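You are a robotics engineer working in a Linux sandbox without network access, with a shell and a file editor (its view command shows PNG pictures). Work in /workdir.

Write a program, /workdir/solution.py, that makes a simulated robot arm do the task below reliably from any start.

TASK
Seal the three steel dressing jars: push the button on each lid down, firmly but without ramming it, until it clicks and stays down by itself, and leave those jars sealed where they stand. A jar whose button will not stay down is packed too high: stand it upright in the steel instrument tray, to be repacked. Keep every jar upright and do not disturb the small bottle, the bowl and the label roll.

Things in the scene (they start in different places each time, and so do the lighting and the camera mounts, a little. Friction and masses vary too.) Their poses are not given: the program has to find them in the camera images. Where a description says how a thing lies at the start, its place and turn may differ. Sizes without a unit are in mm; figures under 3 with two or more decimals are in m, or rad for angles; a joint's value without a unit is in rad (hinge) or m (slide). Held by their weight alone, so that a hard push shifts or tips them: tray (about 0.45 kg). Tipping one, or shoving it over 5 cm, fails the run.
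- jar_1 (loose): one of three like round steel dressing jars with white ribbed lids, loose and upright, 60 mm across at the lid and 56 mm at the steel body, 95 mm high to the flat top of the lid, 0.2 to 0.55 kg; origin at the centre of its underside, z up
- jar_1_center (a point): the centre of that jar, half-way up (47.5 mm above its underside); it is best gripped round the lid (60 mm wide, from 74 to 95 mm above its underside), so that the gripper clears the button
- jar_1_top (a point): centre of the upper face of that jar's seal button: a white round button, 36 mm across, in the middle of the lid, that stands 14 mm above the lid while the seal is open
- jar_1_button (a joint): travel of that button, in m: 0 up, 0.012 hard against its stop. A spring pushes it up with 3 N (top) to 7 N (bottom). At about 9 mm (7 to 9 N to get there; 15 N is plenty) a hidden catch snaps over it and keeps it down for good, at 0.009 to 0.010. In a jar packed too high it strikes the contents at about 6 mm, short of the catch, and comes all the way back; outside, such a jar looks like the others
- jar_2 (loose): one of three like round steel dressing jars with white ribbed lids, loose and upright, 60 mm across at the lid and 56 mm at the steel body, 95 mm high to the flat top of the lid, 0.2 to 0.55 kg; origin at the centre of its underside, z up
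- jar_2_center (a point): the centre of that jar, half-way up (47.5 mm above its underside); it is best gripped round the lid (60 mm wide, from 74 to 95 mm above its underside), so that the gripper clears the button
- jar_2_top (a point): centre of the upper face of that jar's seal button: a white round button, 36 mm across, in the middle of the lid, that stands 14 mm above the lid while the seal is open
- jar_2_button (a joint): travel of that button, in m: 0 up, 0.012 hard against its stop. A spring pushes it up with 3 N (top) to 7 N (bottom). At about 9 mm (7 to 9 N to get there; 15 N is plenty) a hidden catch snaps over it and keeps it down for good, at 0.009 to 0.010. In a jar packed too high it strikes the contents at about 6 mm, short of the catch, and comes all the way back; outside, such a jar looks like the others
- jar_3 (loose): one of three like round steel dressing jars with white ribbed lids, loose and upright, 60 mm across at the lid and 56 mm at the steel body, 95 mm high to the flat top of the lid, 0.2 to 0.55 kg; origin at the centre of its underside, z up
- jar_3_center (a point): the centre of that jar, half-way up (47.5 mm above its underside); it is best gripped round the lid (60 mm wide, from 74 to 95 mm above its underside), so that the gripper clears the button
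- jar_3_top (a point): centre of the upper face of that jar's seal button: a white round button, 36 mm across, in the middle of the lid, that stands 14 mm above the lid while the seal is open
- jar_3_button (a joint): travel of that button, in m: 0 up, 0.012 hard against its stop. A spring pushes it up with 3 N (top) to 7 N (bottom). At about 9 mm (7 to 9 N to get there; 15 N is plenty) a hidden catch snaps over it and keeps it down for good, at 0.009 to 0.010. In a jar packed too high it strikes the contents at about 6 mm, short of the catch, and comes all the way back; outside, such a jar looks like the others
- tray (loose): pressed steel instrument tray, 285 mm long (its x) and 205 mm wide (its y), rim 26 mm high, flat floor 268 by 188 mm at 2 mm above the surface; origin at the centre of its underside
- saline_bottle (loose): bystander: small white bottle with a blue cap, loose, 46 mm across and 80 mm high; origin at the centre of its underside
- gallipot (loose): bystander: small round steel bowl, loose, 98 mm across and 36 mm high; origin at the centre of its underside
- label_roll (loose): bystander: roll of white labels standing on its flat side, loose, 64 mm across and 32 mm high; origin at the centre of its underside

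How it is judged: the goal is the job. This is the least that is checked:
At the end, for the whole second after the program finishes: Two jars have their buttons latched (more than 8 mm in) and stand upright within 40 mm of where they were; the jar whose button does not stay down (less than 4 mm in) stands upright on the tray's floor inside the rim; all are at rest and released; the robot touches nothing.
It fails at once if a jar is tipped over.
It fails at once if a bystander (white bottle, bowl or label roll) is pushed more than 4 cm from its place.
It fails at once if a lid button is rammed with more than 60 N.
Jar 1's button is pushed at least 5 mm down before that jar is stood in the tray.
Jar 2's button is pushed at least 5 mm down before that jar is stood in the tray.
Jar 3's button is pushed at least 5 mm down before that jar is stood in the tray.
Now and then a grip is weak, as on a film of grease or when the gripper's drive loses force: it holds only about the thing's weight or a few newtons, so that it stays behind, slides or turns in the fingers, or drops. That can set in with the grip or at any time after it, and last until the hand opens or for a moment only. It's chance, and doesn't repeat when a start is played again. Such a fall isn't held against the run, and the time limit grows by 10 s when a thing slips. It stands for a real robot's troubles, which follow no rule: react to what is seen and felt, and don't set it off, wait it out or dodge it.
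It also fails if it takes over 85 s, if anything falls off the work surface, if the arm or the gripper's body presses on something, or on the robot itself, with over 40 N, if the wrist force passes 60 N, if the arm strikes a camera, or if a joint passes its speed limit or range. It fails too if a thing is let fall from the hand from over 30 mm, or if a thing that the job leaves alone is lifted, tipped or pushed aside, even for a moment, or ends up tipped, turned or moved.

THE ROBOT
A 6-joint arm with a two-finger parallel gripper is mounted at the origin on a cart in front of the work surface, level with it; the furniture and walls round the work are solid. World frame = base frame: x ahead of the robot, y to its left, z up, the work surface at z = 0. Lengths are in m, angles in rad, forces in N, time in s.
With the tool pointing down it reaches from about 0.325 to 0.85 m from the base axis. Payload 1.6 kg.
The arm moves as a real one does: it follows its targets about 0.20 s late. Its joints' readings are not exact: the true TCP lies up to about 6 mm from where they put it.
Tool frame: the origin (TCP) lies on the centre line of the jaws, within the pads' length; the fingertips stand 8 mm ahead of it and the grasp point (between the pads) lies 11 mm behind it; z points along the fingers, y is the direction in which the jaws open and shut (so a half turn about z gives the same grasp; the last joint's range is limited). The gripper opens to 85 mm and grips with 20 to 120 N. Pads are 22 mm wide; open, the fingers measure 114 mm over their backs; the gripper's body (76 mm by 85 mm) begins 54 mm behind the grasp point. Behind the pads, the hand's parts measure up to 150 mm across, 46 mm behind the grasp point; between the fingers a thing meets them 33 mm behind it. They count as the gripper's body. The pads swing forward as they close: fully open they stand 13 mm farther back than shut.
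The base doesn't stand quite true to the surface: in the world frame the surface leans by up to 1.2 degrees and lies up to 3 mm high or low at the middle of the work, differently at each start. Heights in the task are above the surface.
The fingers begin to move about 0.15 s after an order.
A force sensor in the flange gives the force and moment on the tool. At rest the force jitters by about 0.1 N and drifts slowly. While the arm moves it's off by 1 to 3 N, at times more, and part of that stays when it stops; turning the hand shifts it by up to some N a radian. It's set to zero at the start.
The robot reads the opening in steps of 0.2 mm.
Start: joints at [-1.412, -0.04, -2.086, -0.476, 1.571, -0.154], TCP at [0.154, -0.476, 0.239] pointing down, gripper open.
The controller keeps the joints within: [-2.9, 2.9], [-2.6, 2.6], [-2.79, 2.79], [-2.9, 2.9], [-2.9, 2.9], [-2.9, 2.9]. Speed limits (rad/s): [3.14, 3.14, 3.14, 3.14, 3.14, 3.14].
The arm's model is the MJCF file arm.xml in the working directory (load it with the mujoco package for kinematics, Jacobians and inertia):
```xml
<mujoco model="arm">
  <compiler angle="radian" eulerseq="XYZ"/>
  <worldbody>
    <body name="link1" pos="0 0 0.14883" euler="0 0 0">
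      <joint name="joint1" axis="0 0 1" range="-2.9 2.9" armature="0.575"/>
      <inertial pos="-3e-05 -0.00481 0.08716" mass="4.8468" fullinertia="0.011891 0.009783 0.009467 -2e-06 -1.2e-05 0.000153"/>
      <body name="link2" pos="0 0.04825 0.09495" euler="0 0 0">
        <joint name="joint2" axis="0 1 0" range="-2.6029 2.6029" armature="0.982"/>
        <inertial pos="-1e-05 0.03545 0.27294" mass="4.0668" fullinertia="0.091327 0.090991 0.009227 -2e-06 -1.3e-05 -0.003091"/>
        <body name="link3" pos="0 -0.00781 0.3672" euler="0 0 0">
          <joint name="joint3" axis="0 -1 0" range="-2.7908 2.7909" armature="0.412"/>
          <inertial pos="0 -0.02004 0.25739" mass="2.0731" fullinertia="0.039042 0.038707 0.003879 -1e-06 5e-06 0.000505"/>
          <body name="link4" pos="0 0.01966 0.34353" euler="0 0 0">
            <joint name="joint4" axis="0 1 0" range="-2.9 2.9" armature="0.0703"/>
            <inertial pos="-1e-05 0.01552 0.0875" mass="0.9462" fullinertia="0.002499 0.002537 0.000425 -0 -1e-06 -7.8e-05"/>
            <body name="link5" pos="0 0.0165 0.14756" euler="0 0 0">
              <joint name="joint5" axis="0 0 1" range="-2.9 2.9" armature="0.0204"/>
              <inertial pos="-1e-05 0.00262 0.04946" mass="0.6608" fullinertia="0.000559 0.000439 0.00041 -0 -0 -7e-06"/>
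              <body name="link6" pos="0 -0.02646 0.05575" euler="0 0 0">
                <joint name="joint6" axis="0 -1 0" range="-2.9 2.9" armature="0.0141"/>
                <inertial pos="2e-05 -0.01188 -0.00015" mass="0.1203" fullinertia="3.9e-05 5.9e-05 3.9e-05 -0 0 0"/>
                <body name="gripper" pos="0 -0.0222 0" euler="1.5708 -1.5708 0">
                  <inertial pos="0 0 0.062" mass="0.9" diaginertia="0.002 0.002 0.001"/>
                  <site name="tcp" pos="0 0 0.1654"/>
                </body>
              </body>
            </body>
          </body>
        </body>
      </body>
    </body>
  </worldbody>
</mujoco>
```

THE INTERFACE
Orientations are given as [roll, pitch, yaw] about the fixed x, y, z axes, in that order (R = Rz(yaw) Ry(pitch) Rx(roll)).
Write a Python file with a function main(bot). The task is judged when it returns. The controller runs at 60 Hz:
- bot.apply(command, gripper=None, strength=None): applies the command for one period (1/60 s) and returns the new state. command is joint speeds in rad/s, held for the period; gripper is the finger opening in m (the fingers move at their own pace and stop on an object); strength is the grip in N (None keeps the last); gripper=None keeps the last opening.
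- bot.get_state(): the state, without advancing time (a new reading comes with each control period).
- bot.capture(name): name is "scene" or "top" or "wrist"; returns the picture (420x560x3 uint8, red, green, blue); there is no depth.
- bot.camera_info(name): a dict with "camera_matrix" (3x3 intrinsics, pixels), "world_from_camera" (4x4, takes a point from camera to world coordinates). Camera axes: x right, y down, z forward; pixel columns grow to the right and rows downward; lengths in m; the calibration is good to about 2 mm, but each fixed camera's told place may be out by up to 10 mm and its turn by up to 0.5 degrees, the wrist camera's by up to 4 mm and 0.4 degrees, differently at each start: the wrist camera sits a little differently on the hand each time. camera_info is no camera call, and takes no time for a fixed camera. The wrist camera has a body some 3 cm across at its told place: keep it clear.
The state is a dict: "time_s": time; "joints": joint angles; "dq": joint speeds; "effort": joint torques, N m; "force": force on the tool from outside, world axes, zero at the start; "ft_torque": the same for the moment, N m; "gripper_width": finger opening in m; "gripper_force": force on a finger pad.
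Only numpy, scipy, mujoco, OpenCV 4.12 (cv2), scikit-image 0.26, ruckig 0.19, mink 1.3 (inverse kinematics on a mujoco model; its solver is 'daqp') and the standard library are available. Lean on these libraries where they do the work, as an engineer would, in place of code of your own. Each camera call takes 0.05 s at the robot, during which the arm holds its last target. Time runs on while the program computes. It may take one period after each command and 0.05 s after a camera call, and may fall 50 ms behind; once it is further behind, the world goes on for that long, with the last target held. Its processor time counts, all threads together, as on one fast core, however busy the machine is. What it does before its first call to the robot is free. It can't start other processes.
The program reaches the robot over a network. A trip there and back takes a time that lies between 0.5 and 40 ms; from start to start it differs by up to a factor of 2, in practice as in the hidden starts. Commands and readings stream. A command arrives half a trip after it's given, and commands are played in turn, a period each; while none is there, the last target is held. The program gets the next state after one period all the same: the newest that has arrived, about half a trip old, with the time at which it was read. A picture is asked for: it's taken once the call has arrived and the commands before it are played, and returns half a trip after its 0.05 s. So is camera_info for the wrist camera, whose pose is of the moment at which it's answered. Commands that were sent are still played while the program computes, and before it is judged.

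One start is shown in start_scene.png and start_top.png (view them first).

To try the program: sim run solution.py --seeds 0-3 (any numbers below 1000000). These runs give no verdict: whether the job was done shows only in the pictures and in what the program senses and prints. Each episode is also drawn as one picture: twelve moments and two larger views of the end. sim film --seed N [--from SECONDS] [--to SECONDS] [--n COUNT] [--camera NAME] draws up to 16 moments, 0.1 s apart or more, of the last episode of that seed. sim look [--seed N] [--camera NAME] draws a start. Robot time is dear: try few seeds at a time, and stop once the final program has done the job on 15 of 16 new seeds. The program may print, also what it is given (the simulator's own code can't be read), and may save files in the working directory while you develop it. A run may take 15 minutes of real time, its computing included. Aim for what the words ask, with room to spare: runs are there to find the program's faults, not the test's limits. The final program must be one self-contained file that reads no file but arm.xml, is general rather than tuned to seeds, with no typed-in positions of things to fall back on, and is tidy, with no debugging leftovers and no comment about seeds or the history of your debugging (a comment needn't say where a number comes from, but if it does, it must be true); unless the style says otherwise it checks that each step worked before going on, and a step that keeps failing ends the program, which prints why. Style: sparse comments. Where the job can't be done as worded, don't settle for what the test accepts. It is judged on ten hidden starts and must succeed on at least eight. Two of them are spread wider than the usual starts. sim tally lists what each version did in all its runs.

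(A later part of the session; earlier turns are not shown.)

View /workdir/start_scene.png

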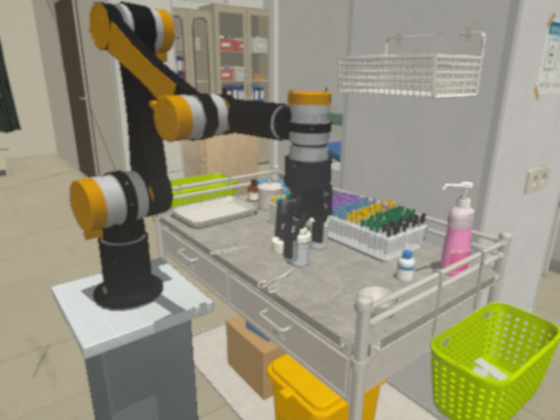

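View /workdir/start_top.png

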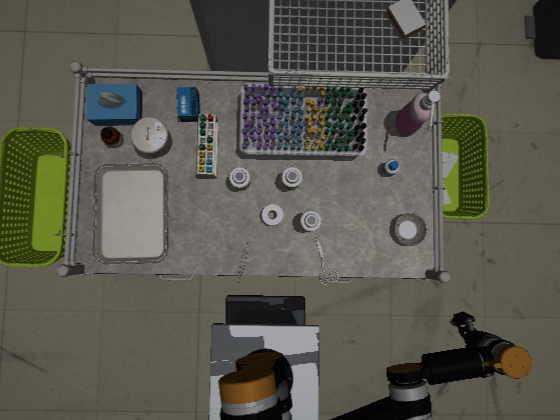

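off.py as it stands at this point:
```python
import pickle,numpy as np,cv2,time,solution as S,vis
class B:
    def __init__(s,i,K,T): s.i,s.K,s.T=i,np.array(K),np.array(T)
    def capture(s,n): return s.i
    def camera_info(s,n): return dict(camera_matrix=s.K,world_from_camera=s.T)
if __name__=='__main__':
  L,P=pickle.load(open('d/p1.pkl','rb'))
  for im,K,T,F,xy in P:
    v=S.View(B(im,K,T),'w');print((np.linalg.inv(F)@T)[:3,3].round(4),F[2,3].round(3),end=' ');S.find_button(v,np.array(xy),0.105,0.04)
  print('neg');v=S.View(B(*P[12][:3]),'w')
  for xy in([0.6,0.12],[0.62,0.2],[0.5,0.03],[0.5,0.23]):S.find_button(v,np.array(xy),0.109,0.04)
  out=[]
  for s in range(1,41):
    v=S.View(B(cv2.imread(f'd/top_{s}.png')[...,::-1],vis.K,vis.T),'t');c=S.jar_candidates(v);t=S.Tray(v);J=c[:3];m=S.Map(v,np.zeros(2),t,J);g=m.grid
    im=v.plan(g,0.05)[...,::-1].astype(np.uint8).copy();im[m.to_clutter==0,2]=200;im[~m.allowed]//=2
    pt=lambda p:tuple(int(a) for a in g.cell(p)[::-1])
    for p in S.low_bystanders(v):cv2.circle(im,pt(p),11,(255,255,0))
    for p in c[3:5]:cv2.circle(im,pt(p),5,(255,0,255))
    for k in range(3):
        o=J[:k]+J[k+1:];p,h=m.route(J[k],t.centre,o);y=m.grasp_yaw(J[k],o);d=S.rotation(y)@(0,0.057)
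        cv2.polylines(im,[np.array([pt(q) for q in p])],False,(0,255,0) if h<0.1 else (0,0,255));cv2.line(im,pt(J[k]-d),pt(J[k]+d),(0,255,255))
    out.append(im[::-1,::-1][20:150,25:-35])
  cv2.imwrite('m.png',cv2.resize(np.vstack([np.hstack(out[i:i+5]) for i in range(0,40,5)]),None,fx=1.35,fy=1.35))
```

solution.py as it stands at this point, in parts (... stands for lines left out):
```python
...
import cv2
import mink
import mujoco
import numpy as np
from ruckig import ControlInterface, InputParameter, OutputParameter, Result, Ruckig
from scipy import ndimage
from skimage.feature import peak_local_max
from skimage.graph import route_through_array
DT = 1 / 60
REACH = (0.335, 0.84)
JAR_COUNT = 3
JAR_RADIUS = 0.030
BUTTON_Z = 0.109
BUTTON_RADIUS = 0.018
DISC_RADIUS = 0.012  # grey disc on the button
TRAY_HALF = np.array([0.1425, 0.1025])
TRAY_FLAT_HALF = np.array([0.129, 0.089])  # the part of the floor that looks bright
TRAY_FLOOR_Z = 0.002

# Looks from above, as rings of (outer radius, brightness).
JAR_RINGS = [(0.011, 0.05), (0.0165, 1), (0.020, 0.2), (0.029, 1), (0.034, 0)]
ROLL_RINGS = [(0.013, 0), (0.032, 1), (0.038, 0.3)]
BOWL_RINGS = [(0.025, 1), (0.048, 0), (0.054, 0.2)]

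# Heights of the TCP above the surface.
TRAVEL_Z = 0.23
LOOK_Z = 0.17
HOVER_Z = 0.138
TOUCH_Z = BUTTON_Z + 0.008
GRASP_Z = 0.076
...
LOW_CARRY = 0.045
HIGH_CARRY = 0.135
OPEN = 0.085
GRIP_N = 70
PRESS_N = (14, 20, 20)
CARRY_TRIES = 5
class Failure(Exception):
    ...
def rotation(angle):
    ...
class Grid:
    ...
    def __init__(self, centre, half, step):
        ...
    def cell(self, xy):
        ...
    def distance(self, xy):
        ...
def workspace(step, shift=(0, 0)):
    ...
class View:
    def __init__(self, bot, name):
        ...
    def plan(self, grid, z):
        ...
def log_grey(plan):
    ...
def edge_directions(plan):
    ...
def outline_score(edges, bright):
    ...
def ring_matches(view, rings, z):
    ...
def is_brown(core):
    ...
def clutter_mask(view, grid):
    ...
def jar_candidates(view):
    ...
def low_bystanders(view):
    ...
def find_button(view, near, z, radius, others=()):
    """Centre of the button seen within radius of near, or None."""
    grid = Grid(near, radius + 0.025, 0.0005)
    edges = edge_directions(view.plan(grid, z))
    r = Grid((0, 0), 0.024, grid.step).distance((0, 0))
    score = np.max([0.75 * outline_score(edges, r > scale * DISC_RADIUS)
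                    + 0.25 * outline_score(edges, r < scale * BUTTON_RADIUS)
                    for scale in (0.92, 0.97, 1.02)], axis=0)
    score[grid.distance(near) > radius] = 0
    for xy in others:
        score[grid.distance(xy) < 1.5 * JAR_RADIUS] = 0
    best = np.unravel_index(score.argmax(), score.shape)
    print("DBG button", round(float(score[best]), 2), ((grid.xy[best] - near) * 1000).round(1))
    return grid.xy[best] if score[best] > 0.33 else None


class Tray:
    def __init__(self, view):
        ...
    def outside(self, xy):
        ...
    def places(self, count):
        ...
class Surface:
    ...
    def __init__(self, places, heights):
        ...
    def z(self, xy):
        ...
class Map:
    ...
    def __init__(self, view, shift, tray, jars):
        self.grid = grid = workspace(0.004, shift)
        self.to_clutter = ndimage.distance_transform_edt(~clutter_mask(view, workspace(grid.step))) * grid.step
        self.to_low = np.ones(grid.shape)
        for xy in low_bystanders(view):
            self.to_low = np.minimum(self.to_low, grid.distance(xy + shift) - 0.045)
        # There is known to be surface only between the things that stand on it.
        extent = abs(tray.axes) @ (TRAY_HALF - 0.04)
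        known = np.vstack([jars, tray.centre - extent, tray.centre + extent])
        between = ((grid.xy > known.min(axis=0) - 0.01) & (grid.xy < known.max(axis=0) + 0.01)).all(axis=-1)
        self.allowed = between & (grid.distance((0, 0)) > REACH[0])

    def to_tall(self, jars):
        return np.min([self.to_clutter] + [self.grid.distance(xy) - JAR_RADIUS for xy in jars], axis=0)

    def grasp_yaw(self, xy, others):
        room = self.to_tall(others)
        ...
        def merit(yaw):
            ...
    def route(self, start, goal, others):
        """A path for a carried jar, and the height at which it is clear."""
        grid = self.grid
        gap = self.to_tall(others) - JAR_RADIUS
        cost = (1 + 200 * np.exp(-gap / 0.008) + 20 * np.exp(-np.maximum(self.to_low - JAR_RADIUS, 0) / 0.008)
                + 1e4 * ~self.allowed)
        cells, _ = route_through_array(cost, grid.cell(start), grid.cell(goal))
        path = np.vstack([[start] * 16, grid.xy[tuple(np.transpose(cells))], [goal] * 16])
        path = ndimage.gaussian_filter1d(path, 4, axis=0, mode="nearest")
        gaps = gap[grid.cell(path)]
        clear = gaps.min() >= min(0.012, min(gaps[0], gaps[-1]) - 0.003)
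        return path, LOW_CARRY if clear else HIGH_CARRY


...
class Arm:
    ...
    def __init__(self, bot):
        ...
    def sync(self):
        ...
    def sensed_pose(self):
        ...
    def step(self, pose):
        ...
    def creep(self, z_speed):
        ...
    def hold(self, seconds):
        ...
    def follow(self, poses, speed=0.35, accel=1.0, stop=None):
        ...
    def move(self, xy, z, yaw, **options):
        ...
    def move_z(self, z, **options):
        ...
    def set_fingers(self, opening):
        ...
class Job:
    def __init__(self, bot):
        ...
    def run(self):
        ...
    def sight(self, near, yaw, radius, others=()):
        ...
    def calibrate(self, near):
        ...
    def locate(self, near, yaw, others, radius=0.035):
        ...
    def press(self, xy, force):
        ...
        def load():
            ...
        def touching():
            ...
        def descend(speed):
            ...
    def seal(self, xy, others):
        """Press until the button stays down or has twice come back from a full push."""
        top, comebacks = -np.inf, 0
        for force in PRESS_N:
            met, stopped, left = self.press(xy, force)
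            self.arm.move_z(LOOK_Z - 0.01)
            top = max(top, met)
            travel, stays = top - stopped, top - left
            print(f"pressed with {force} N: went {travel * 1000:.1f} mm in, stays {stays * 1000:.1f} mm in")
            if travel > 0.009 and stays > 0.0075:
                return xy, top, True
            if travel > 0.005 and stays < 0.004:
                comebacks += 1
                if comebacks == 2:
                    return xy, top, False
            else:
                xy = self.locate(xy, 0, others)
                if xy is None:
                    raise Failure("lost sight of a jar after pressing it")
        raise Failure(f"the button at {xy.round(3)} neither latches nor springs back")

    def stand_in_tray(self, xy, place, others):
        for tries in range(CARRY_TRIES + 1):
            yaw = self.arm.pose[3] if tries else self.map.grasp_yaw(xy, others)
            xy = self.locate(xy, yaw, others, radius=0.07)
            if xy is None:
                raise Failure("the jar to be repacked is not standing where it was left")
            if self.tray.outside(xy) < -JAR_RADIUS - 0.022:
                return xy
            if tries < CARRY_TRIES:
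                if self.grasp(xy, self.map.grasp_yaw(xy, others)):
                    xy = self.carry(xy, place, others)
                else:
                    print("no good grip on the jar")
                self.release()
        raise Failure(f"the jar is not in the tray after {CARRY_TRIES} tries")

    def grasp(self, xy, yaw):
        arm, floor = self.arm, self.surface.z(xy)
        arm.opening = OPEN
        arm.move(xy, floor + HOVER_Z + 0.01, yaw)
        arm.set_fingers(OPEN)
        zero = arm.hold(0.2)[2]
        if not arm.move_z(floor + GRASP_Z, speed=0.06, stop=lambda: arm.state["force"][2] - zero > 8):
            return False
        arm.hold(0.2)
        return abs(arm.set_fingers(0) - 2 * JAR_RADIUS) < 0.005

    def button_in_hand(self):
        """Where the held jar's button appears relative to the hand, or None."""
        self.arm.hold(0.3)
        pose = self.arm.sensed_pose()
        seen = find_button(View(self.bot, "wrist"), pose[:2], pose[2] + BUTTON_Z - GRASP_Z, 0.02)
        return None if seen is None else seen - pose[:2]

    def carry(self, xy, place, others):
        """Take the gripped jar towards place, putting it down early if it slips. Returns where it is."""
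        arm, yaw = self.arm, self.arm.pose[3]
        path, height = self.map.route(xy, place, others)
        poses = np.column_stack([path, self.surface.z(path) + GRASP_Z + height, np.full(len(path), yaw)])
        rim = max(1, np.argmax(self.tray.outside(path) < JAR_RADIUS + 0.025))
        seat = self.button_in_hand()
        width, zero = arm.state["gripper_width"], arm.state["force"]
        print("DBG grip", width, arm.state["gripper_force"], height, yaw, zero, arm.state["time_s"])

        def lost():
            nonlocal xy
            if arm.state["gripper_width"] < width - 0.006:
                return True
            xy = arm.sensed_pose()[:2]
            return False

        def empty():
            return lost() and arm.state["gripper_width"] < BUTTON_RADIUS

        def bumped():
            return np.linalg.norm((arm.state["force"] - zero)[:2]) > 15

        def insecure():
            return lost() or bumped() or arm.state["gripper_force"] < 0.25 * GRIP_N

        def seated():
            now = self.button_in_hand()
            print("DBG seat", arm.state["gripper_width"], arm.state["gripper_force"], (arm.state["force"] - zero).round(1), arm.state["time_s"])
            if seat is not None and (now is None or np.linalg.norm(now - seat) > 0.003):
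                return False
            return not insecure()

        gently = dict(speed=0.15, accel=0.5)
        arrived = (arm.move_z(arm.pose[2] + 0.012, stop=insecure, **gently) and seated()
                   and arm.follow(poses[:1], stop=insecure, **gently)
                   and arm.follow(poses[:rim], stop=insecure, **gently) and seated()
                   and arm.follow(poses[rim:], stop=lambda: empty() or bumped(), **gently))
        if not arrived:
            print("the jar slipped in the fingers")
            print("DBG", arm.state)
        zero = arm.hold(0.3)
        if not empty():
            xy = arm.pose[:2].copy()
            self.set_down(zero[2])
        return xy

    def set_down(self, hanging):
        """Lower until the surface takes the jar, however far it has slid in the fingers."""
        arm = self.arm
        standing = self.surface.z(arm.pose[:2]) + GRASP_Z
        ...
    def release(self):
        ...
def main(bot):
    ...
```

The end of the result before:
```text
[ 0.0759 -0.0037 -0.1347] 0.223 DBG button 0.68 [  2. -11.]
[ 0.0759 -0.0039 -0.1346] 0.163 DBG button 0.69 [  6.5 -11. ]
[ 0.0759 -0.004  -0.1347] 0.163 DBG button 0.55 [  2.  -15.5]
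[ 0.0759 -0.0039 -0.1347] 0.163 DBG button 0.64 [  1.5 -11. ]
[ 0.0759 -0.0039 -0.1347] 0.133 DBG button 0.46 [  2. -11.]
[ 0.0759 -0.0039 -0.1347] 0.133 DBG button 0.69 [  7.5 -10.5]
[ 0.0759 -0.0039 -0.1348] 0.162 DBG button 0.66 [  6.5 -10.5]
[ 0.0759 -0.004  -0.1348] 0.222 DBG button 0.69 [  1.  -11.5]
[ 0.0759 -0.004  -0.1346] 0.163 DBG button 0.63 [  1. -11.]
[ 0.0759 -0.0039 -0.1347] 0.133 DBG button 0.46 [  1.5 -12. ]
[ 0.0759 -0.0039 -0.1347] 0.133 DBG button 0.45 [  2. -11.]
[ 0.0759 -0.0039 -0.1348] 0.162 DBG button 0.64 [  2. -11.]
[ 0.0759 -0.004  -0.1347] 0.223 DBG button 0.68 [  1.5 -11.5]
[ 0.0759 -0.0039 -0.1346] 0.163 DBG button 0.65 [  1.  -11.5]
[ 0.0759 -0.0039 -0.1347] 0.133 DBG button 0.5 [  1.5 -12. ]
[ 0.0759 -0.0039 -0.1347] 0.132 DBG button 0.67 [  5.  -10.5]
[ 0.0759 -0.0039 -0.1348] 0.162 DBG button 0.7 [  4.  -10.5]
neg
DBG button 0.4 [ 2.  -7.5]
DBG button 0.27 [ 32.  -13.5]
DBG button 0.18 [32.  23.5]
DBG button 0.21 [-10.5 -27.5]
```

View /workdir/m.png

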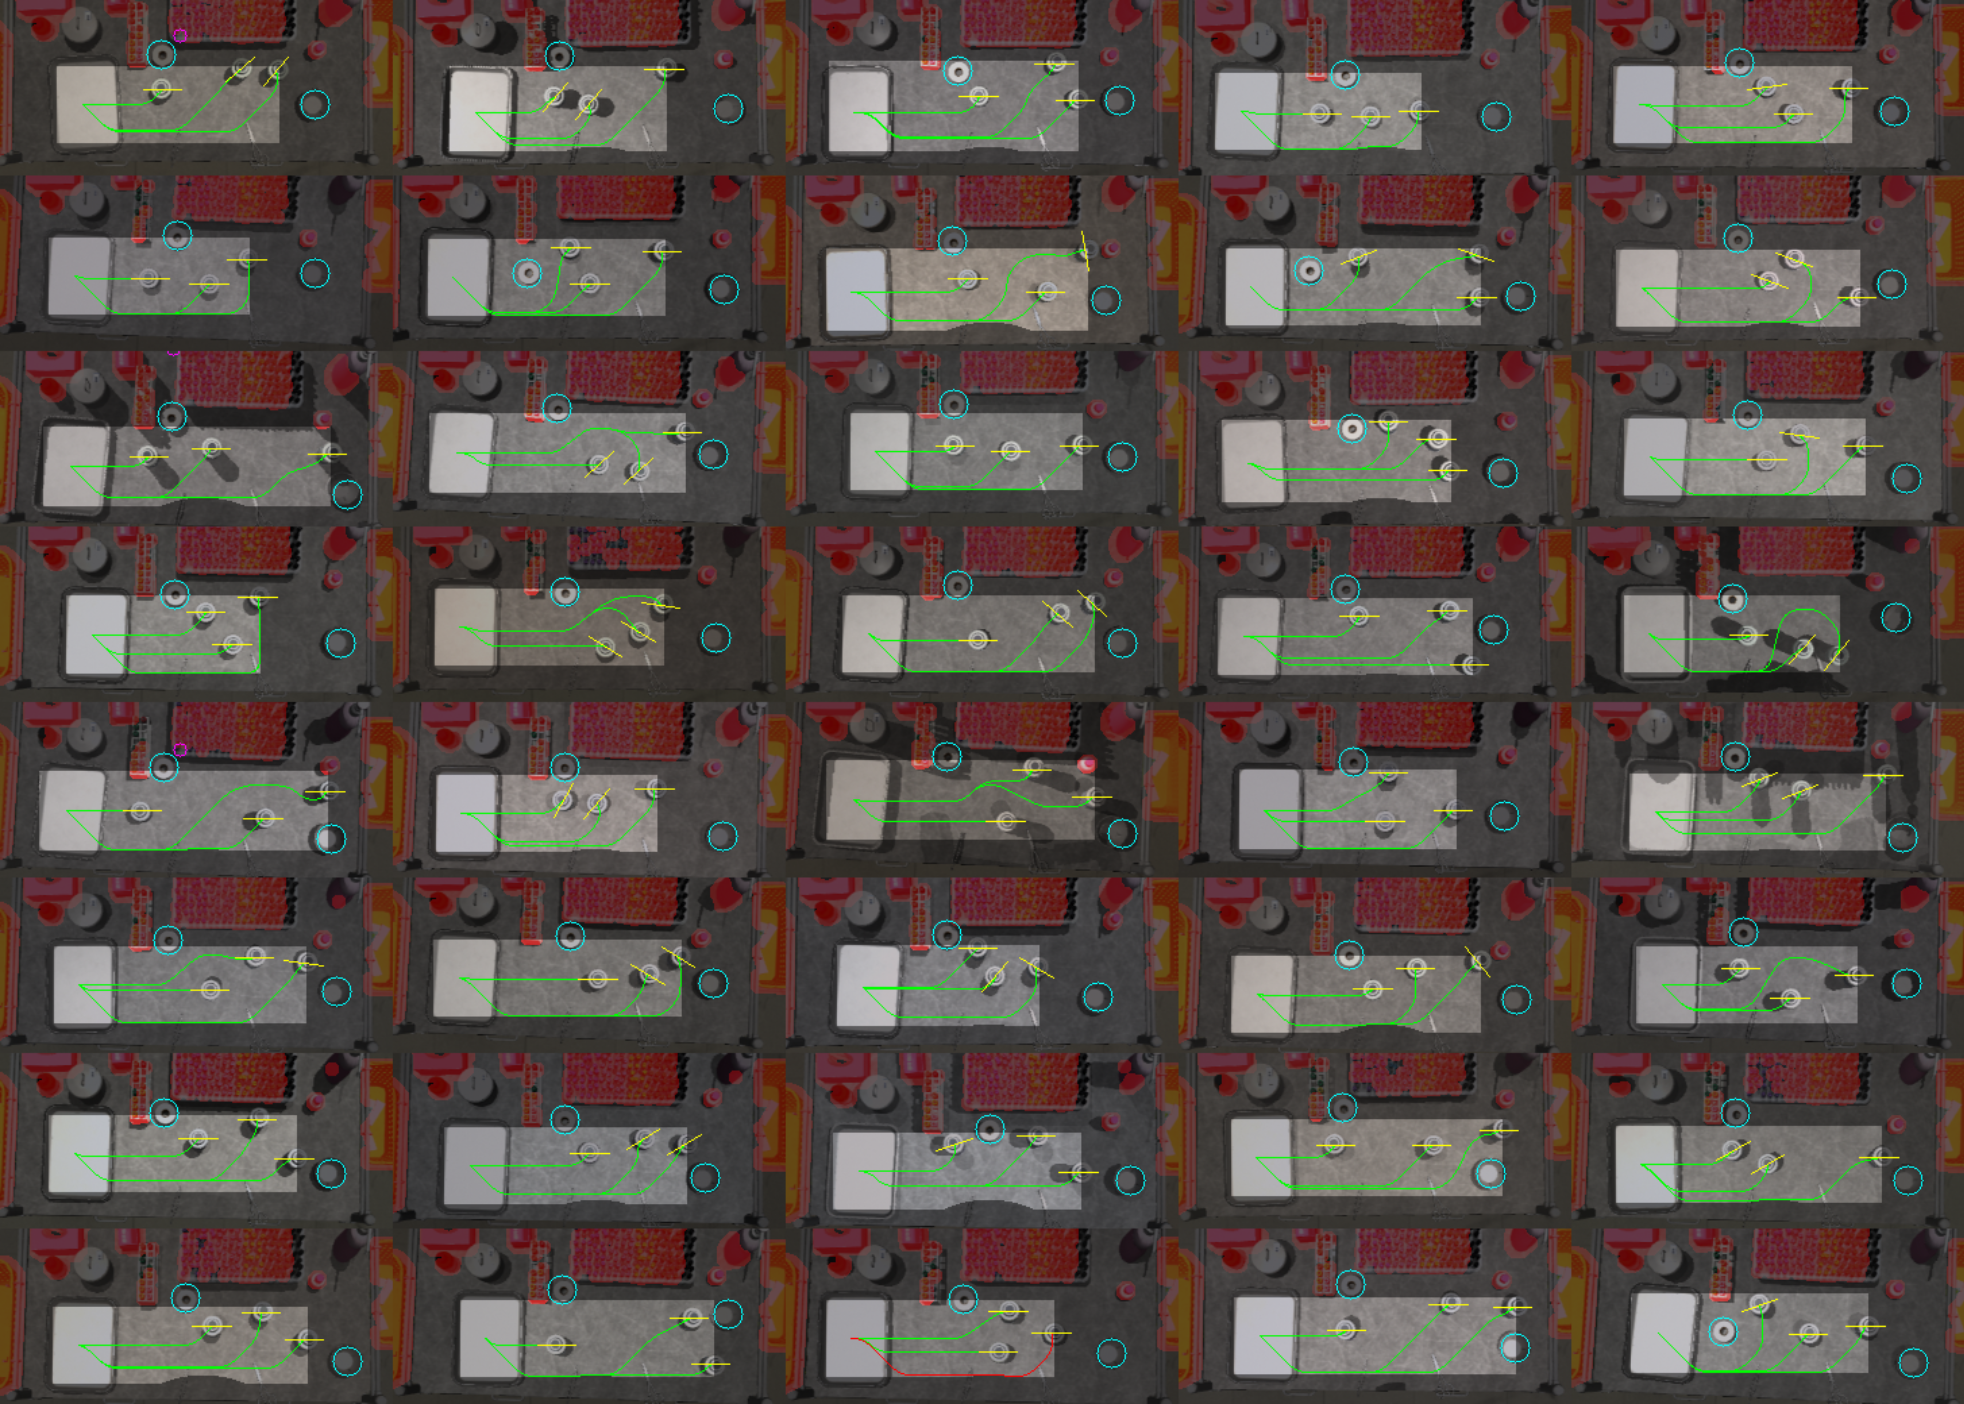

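```bash
cd /workdir; python - <<'E'
s=open('solution.py').read()
s=s.replace('''        self.to_low = np.ones(grid.shape)
        for xy in low_bystanders(view):
            self.to_low = np.minimum(self.to_low, grid.distance(xy + shift) - 0.045)
''','''        low = [xy + shift for xy in low_bystanders(view)]
''')
s=s.replace("[jars, tray.centre - extent","[*jars, *low, tray.centre - extent")
s=s.replace('''        self.allowed = between & (grid.distance((0, 0)) > REACH[0])
''','''        allowed = between & (grid.distance((0, 0)) > REACH[0])
        # Bad places for a slipping jar to land: the surface's edge, the tray's rim, low things.
        self.risk = 1e4 * ~allowed + 6 * np.exp(-ndimage.distance_transform_edt(allowed) * grid.step / 0.015)
        self.risk += 10 * (abs(tray.outside(grid.xy)) < JAR_RADIUS + 0.015)
        for xy in low:
            self.risk += 40 * np.exp(-np.maximum(grid.distance(xy) - 0.045 - JAR_RADIUS, 0) / 0.008)
''')
s=s.replace('''        cost = (1 + 200 * np.exp(-gap / 0.008) + 20 * np.exp(-np.maximum(self.to_low - JAR_RADIUS, 0) / 0.008)
                + 1e4 * ~self.allowed)
''','''        cost = 1 + 200 * np.exp(-gap / 0.008) + self.risk
''')
s=s.replace("min(0.012, min(gaps","min(0.009, min(gaps").replace("score[best] > 0.33","score[best] > 0.42")
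open('solution.py','w').write(s)
E
sed -i 's/im\[~m.allowed\]/im[m.risk>1e3]/' off.py; sim run solution.py --seeds 0-3
```

```text
seed 0: ran (52.99 s, 0.54 s of it while the program computed)
  peaks (forces smoothed over 0.04 s; joint_speed as a share of its limit): {'wrist_N': 21.68, 'joint_speed': 0.57}
  printed:
    DBG button 0.7 [-9.  2.]
    DBG button 0.68 [ 3.5 -4. ]
    DBG cam [-0.002   -0.00175]
    DBG load 15.196186562640664 12.1583
    pressed with 14 N: went 12.0 mm in, stays 9.2 mm in
    jar at [ 0.459 -0.302]: sealed
    DBG button 0.71 [-4. -3.]
    DBG load 14.60040168566749 19.3583
    pressed with 14 N: went 6.1 mm in, stays -0.1 mm in
    DBG load 21.033740821995465 24.4417
    pressed with 20 N: went 6.1 mm in, stays 0.0 mm in
    jar at [ 0.583 -0.127]: packed too high
    DBG button 0.72 [-5.5 -3.5]
    DBG load 16.04647348540497 32.2083
    pressed with 14 N: went 12.0 mm in, stays 9.2 mm in
    jar at [0.476 0.102]: sealed
    DBG button 0.73 [-3.5 -1. ]
    DBG button 0.7 [-2.5 -2.5]
    DBG grip 0.059187000000000003 25.036876314261463 0.045 0.0 [-10.70872158  -5.49140185   2.27162388] 39.3917
    DBG button 0.69 [-1.  -2.5]
    DBG seat 0.057377000000000004 75.59124841878656 [-0.6  0.4 -7. ] 40.2083
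    DBG button 0.65 [-1.5 -2. ]
    DBG seat 0.057377000000000004 75.65412237017881 [-0.4  0.3 -7.1] 44.95
    DBG down 0.0038742589662267707 6.415194417392636 48.9833
    DBG button 0.72 [-1. -2.]
    jar stands in the tray at [0.464 0.403]
    done
seed 1: ran (52.61 s, 0.5 s of it while the program computed)
  peaks (forces smoothed over 0.04 s; joint_speed as a share of its limit): {'wrist_N': 23.33, 'joint_speed': 0.57}
  printed:
    DBG button 0.67 [  6.  -11.5]
    DBG button 0.64 [-3.  -3.5]
    DBG cam [-0.00175  0.0015 ]
    DBG load 15.678864446299984 12.4917
    pressed with 14 N: went 12.1 mm in, stays 8.8 mm in
    jar at [ 0.562 -0.229]: sealed
    DBG button 0.67 [-2.5  1.5]
    DBG load 15.727000717746067 19.475
    pressed with 14 N: went 5.6 mm in, stays -0.3 mm in
    DBG load 21.910676064753506 24.475
    pressed with 20 N: went 5.5 mm in, stays -0.1 mm in
    jar at [ 0.568 -0.123]: packed too high
    DBG button 0.65 [-1.5  1.5]
    DBG load 16.005884728997547 32.4167
    pressed with 14 N: went 12.0 mm in, stays 8.8 mm in
    jar at [0.508 0.107]: sealed
    DBG button 0.66 [-3.  0.]
    DBG button 0.65 [-3.5 -0.5]
    DBG grip 0.057739000000000006 73.13571436505299 0.045 0.6981317007977318 [ 0.269877   11.73288275  8.94031621] 39.6333
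    DBG button 0.65 [-3.  -0.5]
    DBG seat 0.057558000000000005 75.49013905401807 [ -1.3   0.3 -13.7] 40.45
    DBG button 0.68 [-3.  -0.5]
    DBG seat 0.057558000000000005 75.49020069243852 [ -1.    0.1 -13.7] 44.375
    DBG down 0.0033294838472205934 6.027013774326984 48.5583
    DBG button 0.66 [-3.  1.]
    jar stands in the tray at [0.464 0.344]
    done
seed 2: ran (51.56 s, 0.55 s of it while the program computed)
  peaks (forces smoothed over 0.04 s; joint_speed as a share of its limit): {'wrist_N': 23.13, 'joint_speed': 0.57}
  printed:
    DBG button 0.64 [-11.   -0.5]
    DBG button 0.74 [ 3.  -4.5]
    DBG cam [-0.00225 -0.0015 ]
    DBG load 15.155182871744625 12.7583
    pressed with 14 N: went 12.1 mm in, stays 9.2 mm in
    jar at [ 0.574 -0.213]: sealed
    DBG button 0.71 [-4.5 -2.5]
    DBG load 16.036844245618315 20.1583
    pressed with 14 N: went 6.1 mm in, stays -0.0 mm in
    DBG load 21.93109362934123 25.1083
    pressed with 20 N: went 6.1 mm in, stays 0.1 mm in
    jar at [0.468 0.018]: packed too high
    DBG button 0.7 [-4.5 -2.5]
    DBG load 15.916800849230851 32.4667
    pressed with 14 N: went 12.0 mm in, stays 9.2 mm in
    jar at [0.493 0.118]: sealed
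    DBG button 0.73 [-1.5 -2.5]
    DBG button 0.65 [-1.5 -3. ]
    DBG grip 0.057558000000000005 73.63496086676605 0.045 0.6981317007977318 [-0.72854739  3.28941903  6.69470091] 39.4
    DBG button 0.65 [-1.5 -3. ]
    DBG seat 0.057558000000000005 75.31053558457643 [ -1.4   0.1 -11. ] 40.2167
    DBG button 0.7 [-1. -3.]
    DBG seat 0.057558000000000005 75.36928336601704 [ -1.2   0.  -10.9] 43.3917
    DBG down 0.002930246896789779 6.511496210700685 47.525
    DBG button 0.74 [-0.5 -3. ]
    jar stands in the tray at [0.453 0.368]
    done
seed 3: ran (54.13 s, 0.54 s of it while the program computed)
  peaks (forces smoothed over 0.04 s; joint_speed as a share of its limit): {'wrist_N': 23.17, 'joint_speed': 0.57}
  printed:
    DBG button 0.61 [-4.5  8. ]
    DBG button 0.59 [1.5 1.5]
    DBG cam [ 0.00075 -0.00075]
    DBG load 15.262416985493797 12.4
    pressed with 14 N: went 12.1 mm in, stays 9.3 mm in
    jar at [ 0.484 -0.257]: sealed
    DBG button 0.65 [-1.5 -2. ]
    DBG load 15.798327295375683 19.45
    pressed with 14 N: went 5.9 mm in, stays -0.5 mm in
    DBG load 21.627579835910296 24.7
    pressed with 20 N: went 6.0 mm in, stays -0.5 mm in
    jar at [ 0.592 -0.195]: packed too high
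    DBG button 0.66 [ 1.  -1.5]
    DBG load 17.293048006987988 32.8083
    pressed with 14 N: went 11.9 mm in, stays 9.2 mm in
    jar at [0.491 0.031]: sealed
    DBG button 0.67 [ 3. -2.]
    DBG button 0.66 [ 0.5 -1. ]
    DBG grip 0.057739000000000006 73.88403425336946 0.045 0.0 [-1.27403145 -0.47019537  4.92630615] 39.875
    DBG button 0.65 [ 0.5 -1. ]
    DBG seat 0.057558000000000005 75.226250237165 [-1.6  0.6 -9. ] 40.6917
    DBG button 0.65 [ 0.5 -1. ]
    DBG seat 0.057558000000000005 75.36411793638763 [-1.1  0.7 -8.9] 45.9167
    DBG down 0.0025212901019102674 7.275285894949605 50.0667
    DBG button 0.67 [ 1.5 -0. ]
    jar stands in the tray at [0.444 0.413]
    done
seed 0 drawn, picture: /workdir/pics/film_6_0.png
seed 1 drawn, picture: /workdir/pics/film_6_1.png
seed 2 drawn, picture: /workdir/pics/film_6_2.png
seed 3 drawn, picture: /workdir/pics/film_6_3.png
4 run
```

View /workdir/pics/film_6_0.png

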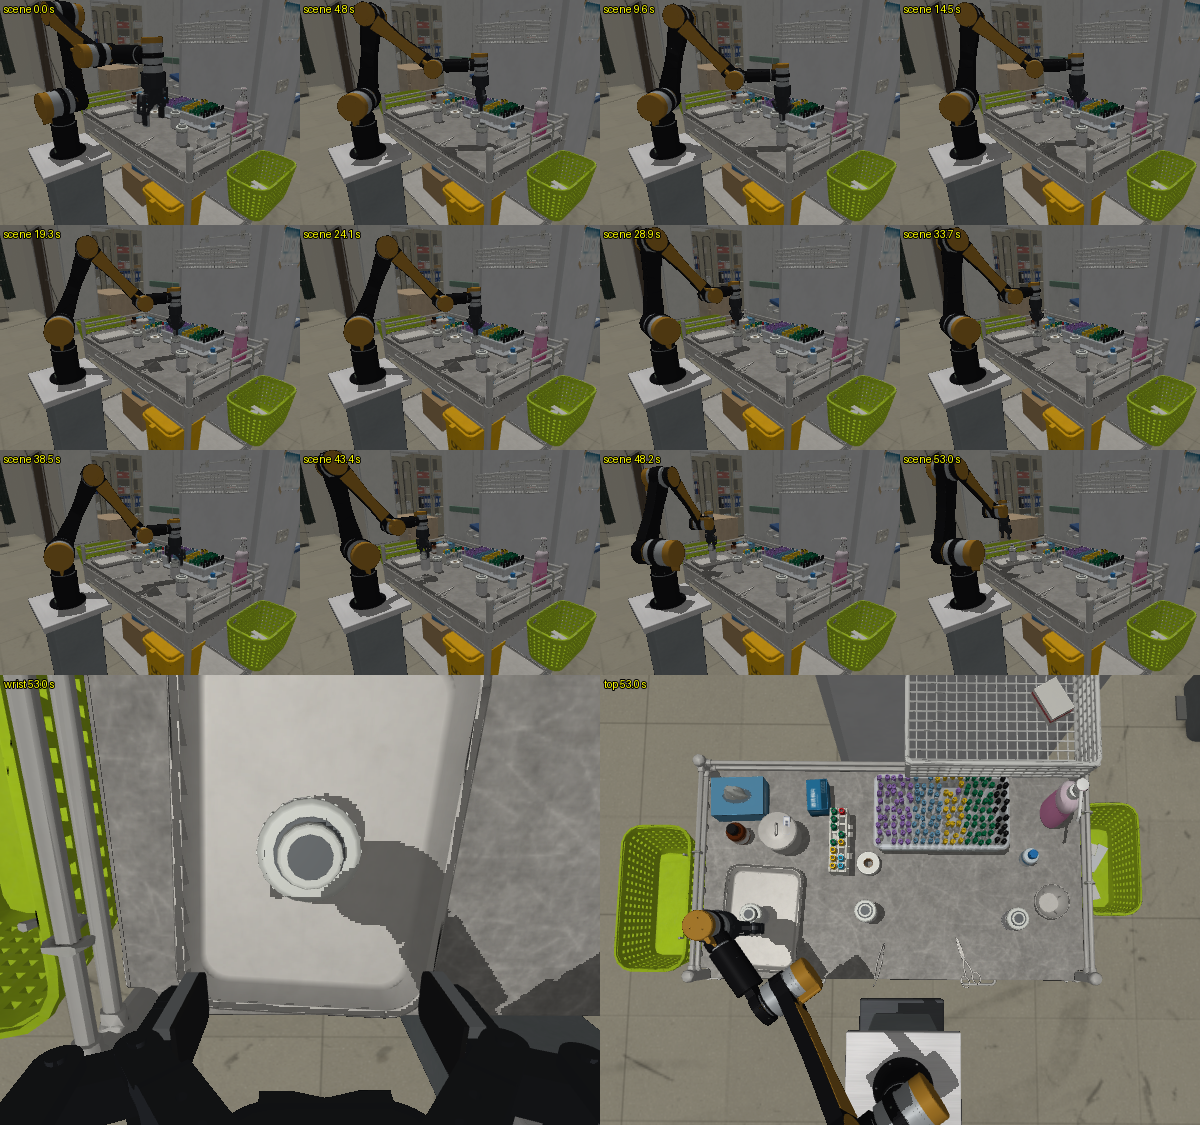

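```bash
cd /workdir; python - <<'E'
s=open('solution.py').read()
def r(a,b):
    global s
    assert a in s,a
    s=s.replace(a,b)
r('''        return abs(arm.set_fingers(0) - 2 * JAR_RADIUS) < 0.005
''','''        arm.opening = 0
        for _ in range(20):
            arm.hold(0.1)
            if arm.state["gripper_force"] > 0.8 * GRIP_N:
                return abs(arm.state["gripper_width"] - 2 * JAR_RADIUS) < 0.006
        return False
''')
r("top = max(top, met)","top = max(top, met, left)")
r("travel > 0.005 and","travel > 0.0048 and")
r("stop=lambda: empty() or bumped()","stop=lambda: lost() or bumped()")
r('''        zero = arm.hold(0.3)
        if not empty():
            xy = arm.pose[:2].copy()
            self.set_down(zero[2])
''','''            arm.hold(0.3)
            beyond = self.tray.outside(arm.pose[:2])
            if not empty() and -RIM_MARGIN < beyond < JAR_RADIUS + 0.005 and arm.pose[2] > poses[rim, 2] - 0.01:
                # No place to put it down, and it may hang lower now.
                arm.move_z(arm.pose[2] + 0.03, **gently)
                arm.move(place, arm.pose[2], yaw, stop=empty, **gently)
        hanging = arm.hold(0.3)[2]
        if not empty():
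            xy = arm.pose[:2].copy()
            self.set_down(hanging)
''')
r("< JAR_RADIUS + 0.025))","< RIM_MARGIN))")
r("< -JAR_RADIUS - 0.022:","< -RIM_MARGIN:")
r("TRAY_FLOOR_Z = 0.002\n","TRAY_FLOOR_Z = 0.002\nRIM_MARGIN = JAR_RADIUS + 0.025\n")
open('solution.py','w').write(s)
E
for s in 8 11 20 23 32 38; do sim run solution.py --seeds $s; done | grep -v "DBG load\|DBG cam"
```

```text
seed 8: ran (52.66 s, 0.51 s of it while the program computed)
  peaks (forces smoothed over 0.04 s; joint_speed as a share of its limit): {'wrist_N': 22.41, 'joint_speed': 0.57}
  printed:
    DBG button 0.66 [-1.  6.]
    DBG button 0.64 [ 0.  -2.5]
    pressed with 14 N: went 12.1 mm in, stays 9.3 mm in
    jar at [ 0.571 -0.303]: sealed
    DBG button 0.57 [-2.5  0. ]
    pressed with 14 N: went 6.0 mm in, stays 0.1 mm in
    pressed with 20 N: went 6.2 mm in, stays 0.0 mm in
    jar at [ 0.448 -0.179]: packed too high
    DBG button 0.58 [-3.5 -2. ]
    pressed with 14 N: went 12.1 mm in, stays 9.1 mm in
    jar at [0.486 0.053]: sealed
    DBG button 0.57 [-1.  0.]
    DBG button 0.65 [-2.  1.]
    DBG grip 0.057558000000000005 76.14807646226836 0.045 0.0 [10.46794987 -0.03322696  5.43447882] 39.075
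    DBG button 0.65 [-2.  1.]
    DBG seat 0.057558000000000005 75.25043718473171 [-1.2  0.6 -9.5] 39.8917
    DBG button 0.66 [-2.  1.]
    DBG seat 0.057558000000000005 75.40063635242404 [-1.   0.3 -9.4] 44.45
    DBG down 0.0024840235044914782 6.3729744608333565 48.5833
    DBG button 0.58 [-1.   1.5]
    jar stands in the tray at [0.454 0.406]
    done
seed 8 drawn, picture: /workdir/pics/film_7_8.png
1 run
seed 11: ran (52.31 s, 0.42 s of it while the program computed)
  peaks (forces smoothed over 0.04 s; joint_speed as a share of its limit): {'wrist_N': 22.47, 'joint_speed': 0.57}
  printed:
    DBG button 0.72 [5.5 1. ]
    DBG button 0.72 [ 5. -6.]
    pressed with 14 N: went 12.0 mm in, stays 9.3 mm in
    jar at [ 0.514 -0.368]: sealed
    DBG button 0.75 [-1.5 -1. ]
    pressed with 14 N: went 6.0 mm in, stays 0.0 mm in
    pressed with 20 N: went 6.1 mm in, stays 0.0 mm in
    jar at [ 0.52  -0.023]: packed too high
    DBG button 0.76 [-2. -1.]
    pressed with 14 N: went 12.1 mm in, stays 9.3 mm in
    jar at [0.492 0.16 ]: sealed
    DBG button 0.74 [-5.5 -2. ]
    DBG button 0.72 [-2.  -1.5]
    DBG grip 0.057558000000000005 77.1327799820574 0.045 0.0 [3.37561522 1.80820231 5.6084168 ] 39.5667
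    DBG button 0.7 [-2.  -1.5]
    DBG seat 0.057558000000000005 76.0821520735044 [ -0.6  -0.3 -10.7] 40.3833
    DBG button 0.71 [-2. -1.]
    DBG seat 0.057558000000000005 76.13090397790074 [ -0.3  -0.7 -10.8] 43.9667
    DBG down 0.002197005081183215 6.0324932500288115 48.2083
    DBG button 0.74 [-2. -2.]
    jar stands in the tray at [0.458 0.392]
    done
seed 11 drawn, picture: /workdir/pics/film_8_11.png
1 run
seed 20: ran (50.49 s, 0.52 s of it while the program computed)
  peaks (forces smoothed over 0.04 s; joint_speed as a share of its limit): {'wrist_N': 25.49, 'joint_speed': 0.57}
  printed:
    DBG button 0.75 [-2.5 14. ]
    DBG button 0.75 [ 2.  -1.5]
    pressed with 14 N: went 11.9 mm in, stays 9.1 mm in
    jar at [ 0.402 -0.201]: sealed
    DBG button 0.74 [ 0.  -3.5]
    pressed with 14 N: went 5.7 mm in, stays 0.0 mm in
    pressed with 20 N: went 5.6 mm in, stays 0.1 mm in
    jar at [ 0.421 -0.097]: packed too high
    DBG button 0.73 [ 0. -4.]
    pressed with 14 N: went 11.9 mm in, stays 9.3 mm in
    jar at [0.462 0.063]: sealed
    DBG button 0.75 [ 0.  -1.5]
    DBG button 0.72 [-1.5 -2.5]
    DBG grip 0.057558000000000005 74.7065356594976 0.045 0.8726646259971648 [ -3.29780158 -13.47175803   5.11233868] 37.75
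    DBG button 0.71 [ 0.  -1.5]
    DBG seat 0.057377000000000004 76.23499086883385 [-0.5  0.5 -9.5] 38.5667
    DBG button 0.72 [ 0. -1.]
    DBG seat 0.057377000000000004 76.26351266024358 [-0.8  0.  -9.5] 42.2833
    DBG down 0.0029464922954440115 6.430232376360905 46.4167
    DBG button 0.75 [-3.5 -0. ]
    jar stands in the tray at [0.467 0.364]
    done
seed 20 drawn, picture: /workdir/pics/film_9_20.png
1 run
seed 23: ran (61.17 s, 0.51 s of it while the program computed)
  peaks (forces smoothed over 0.04 s; joint_speed as a share of its limit): {'wrist_N': 22.27, 'joint_speed': 0.57}
  printed:
    DBG button 0.69 [-4.5  7.5]
    DBG button 0.69 [ 4.  -6.5]
    pressed with 14 N: went 12.0 mm in, stays 9.2 mm in
    jar at [ 0.512 -0.336]: sealed
    DBG button 0.67 [-3.5 -2. ]
    pressed with 14 N: went 5.9 mm in, stays 0.0 mm in
    pressed with 20 N: went 6.0 mm in, stays 0.0 mm in
    jar at [ 0.591 -0.15 ]: packed too high
    DBG button 0.68 [-3.5 -2. ]
    pressed with 14 N: went 11.9 mm in, stays 9.1 mm in
    jar at [ 0.427 -0.076]: sealed
    DBG button 0.68 [-4. -1.]
    DBG button 0.66 [-5.5 -1. ]
    DBG grip 0.057558000000000005 77.3735085444423 0.045 0.0 [-6.57465045  6.33802592  5.67042352] 37.6667
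    DBG button 0.64 [-5.5 -1. ]
    DBG seat 0.057558000000000005 76.55063333364524 [-1.1 -0.4 -9. ] 38.4917
    DBG button 0.64 [-1.  -1.5]
    DBG seat 0.057196000000000004 77.2159204306081 [-1.1 -0.5 -9.2] 42.675
    the jar slipped in the fingers
    DBG {'time_s': 42.675, 'joints': array([ 0.29176758,  0.2830362 , -2.16555036, -0.87767532,  1.57433717,
            0.29053945]), 'dq': array([-0.01657018,  0.00349392,  0.00608957,  0.00123754, -0.00272332,
            0.00789945]), 'effort': array([  1.69789868, -17.58943205,  17.44918717,  -3.81193582,
            -0.35818707,   0.3521137 ]), 'force': array([-7.69944298,  5.81698418, -3.48481018]), 'ft_torque': array([-0.03950194, -0.03244119,  0.28178245]), 'gripper_force': 77.2159204306081, 'gripper_width': 0.057196000000000004}
    DBG down 0.005653253433497582 6.493305728882879 45.2917
    DBG button 0.7 [-3.5  1. ]
    DBG button 0.65 [-4.5 -0.5]
    DBG grip 0.05792 62.89237208999111 0.045 0.0 [-6.9721581   6.53505993  3.17920129] 51.0917
    DBG button 0.64 [-4.5 -1. ]
    DBG seat 0.058101 54.67624125885777 [-1.2 -0.7 -6.5] 51.9167
    DBG button 0.66 [-4.5 -1. ]
    DBG seat 0.058101 54.68706918996759 [-0.6 -0.4 -6.2] 52.95
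    DBG down 0.0023637960324886104 6.276316992917314 57.1
    DBG button 0.67 [-4.5  1.5]
    jar stands in the tray at [0.48  0.388]
    done
seed 23 drawn, picture: /workdir/pics/film_10_23.png
1 run
seed 32: ran (51.55 s, 0.48 s of it while the program computed)
  peaks (forces smoothed over 0.04 s; joint_speed as a share of its limit): {'wrist_N': 23.7, 'joint_speed': 0.57}
  printed:
    DBG button 0.6 [ -4.  -16.5]
    DBG button 0.65 [ 2.  -0.5]
    pressed with 14 N: went 11.6 mm in, stays 9.1 mm in
    jar at [ 0.525 -0.281]: sealed
    DBG button 0.65 [-1.  -1.5]
    pressed with 14 N: went 5.7 mm in, stays 0.0 mm in
    pressed with 20 N: went 5.6 mm in, stays 0.0 mm in
    jar at [ 0.538 -0.155]: packed too high
    DBG button 0.64 [-1.5 -0.5]
    pressed with 14 N: went 11.7 mm in, stays 9.1 mm in
    jar at [0.495 0.005]: sealed
    DBG button 0.66 [ 0.  -1.5]
    DBG button 0.65 [-1. -1.]
    DBG grip 0.057558000000000005 77.69056687684497 0.045 0.5235987755982988 [5.67592803 2.18837343 5.63340607] 37.9667
    DBG button 0.66 [-1. -1.]
    DBG seat 0.057558000000000005 76.70326785621 [-1.9  0.7 -9.8] 38.7917
    DBG button 0.68 [-0.5 -1. ]
    DBG seat 0.057558000000000005 76.69981712271692 [-1.9  0.3 -9.9] 43.325
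    DBG down 0.0021581850155060617 6.578720292411065 47.4917
    DBG button 0.68 [1. 1.]
    jar stands in the tray at [0.457 0.369]
    done
seed 32 drawn, picture: /workdir/pics/film_11_32.png
1 run
seed 38: ran (52.13 s, 0.44 s of it while the program computed)
  peaks (forces smoothed over 0.04 s; joint_speed as a share of its limit): {'wrist_N': 23.25, 'joint_speed': 0.58}
  printed:
    DBG button 0.64 [-13.  -5.]
    DBG button 0.64 [ 4.  -5.5]
    pressed with 14 N: went 6.0 mm in, stays 0.1 mm in
    pressed with 20 N: went 6.0 mm in, stays 0.1 mm in
    jar at [ 0.493 -0.182]: packed too high
    DBG button 0.62 [-1.5 -3.5]
    pressed with 14 N: went 12.1 mm in, stays 9.3 mm in
    jar at [ 0.556 -0.053]: sealed
    DBG button 0.63 [-3. -2.]
    pressed with 14 N: went 11.9 mm in, stays 9.2 mm in
    jar at [ 0.435 -0.025]: sealed
    DBG button 0.64 [-3.5 -1.5]
    DBG button 0.69 [-3.5 -1. ]
    DBG grip 0.057558000000000005 74.05980363866547 0.045 0.0 [1.42584625 1.19371126 3.69105297] 38.0583
    DBG button 0.68 [-3.5 -1.5]
    DBG seat 0.057558000000000005 75.46908361849091 [-0.2 -0.6 -8.1] 38.875
    DBG button 0.66 [-3.5 -1. ]
    DBG seat 0.057558000000000005 75.36596779933461 [-0.1 -0.9 -7.9] 43.9333
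    DBG down 0.003063069884236075 6.56240070450632 48.0333
    DBG button 0.67 [-4.5  0.5]
    jar stands in the tray at [0.472 0.418]
    done
seed 38 drawn, picture: /workdir/pics/film_12_38.png
1 run
```

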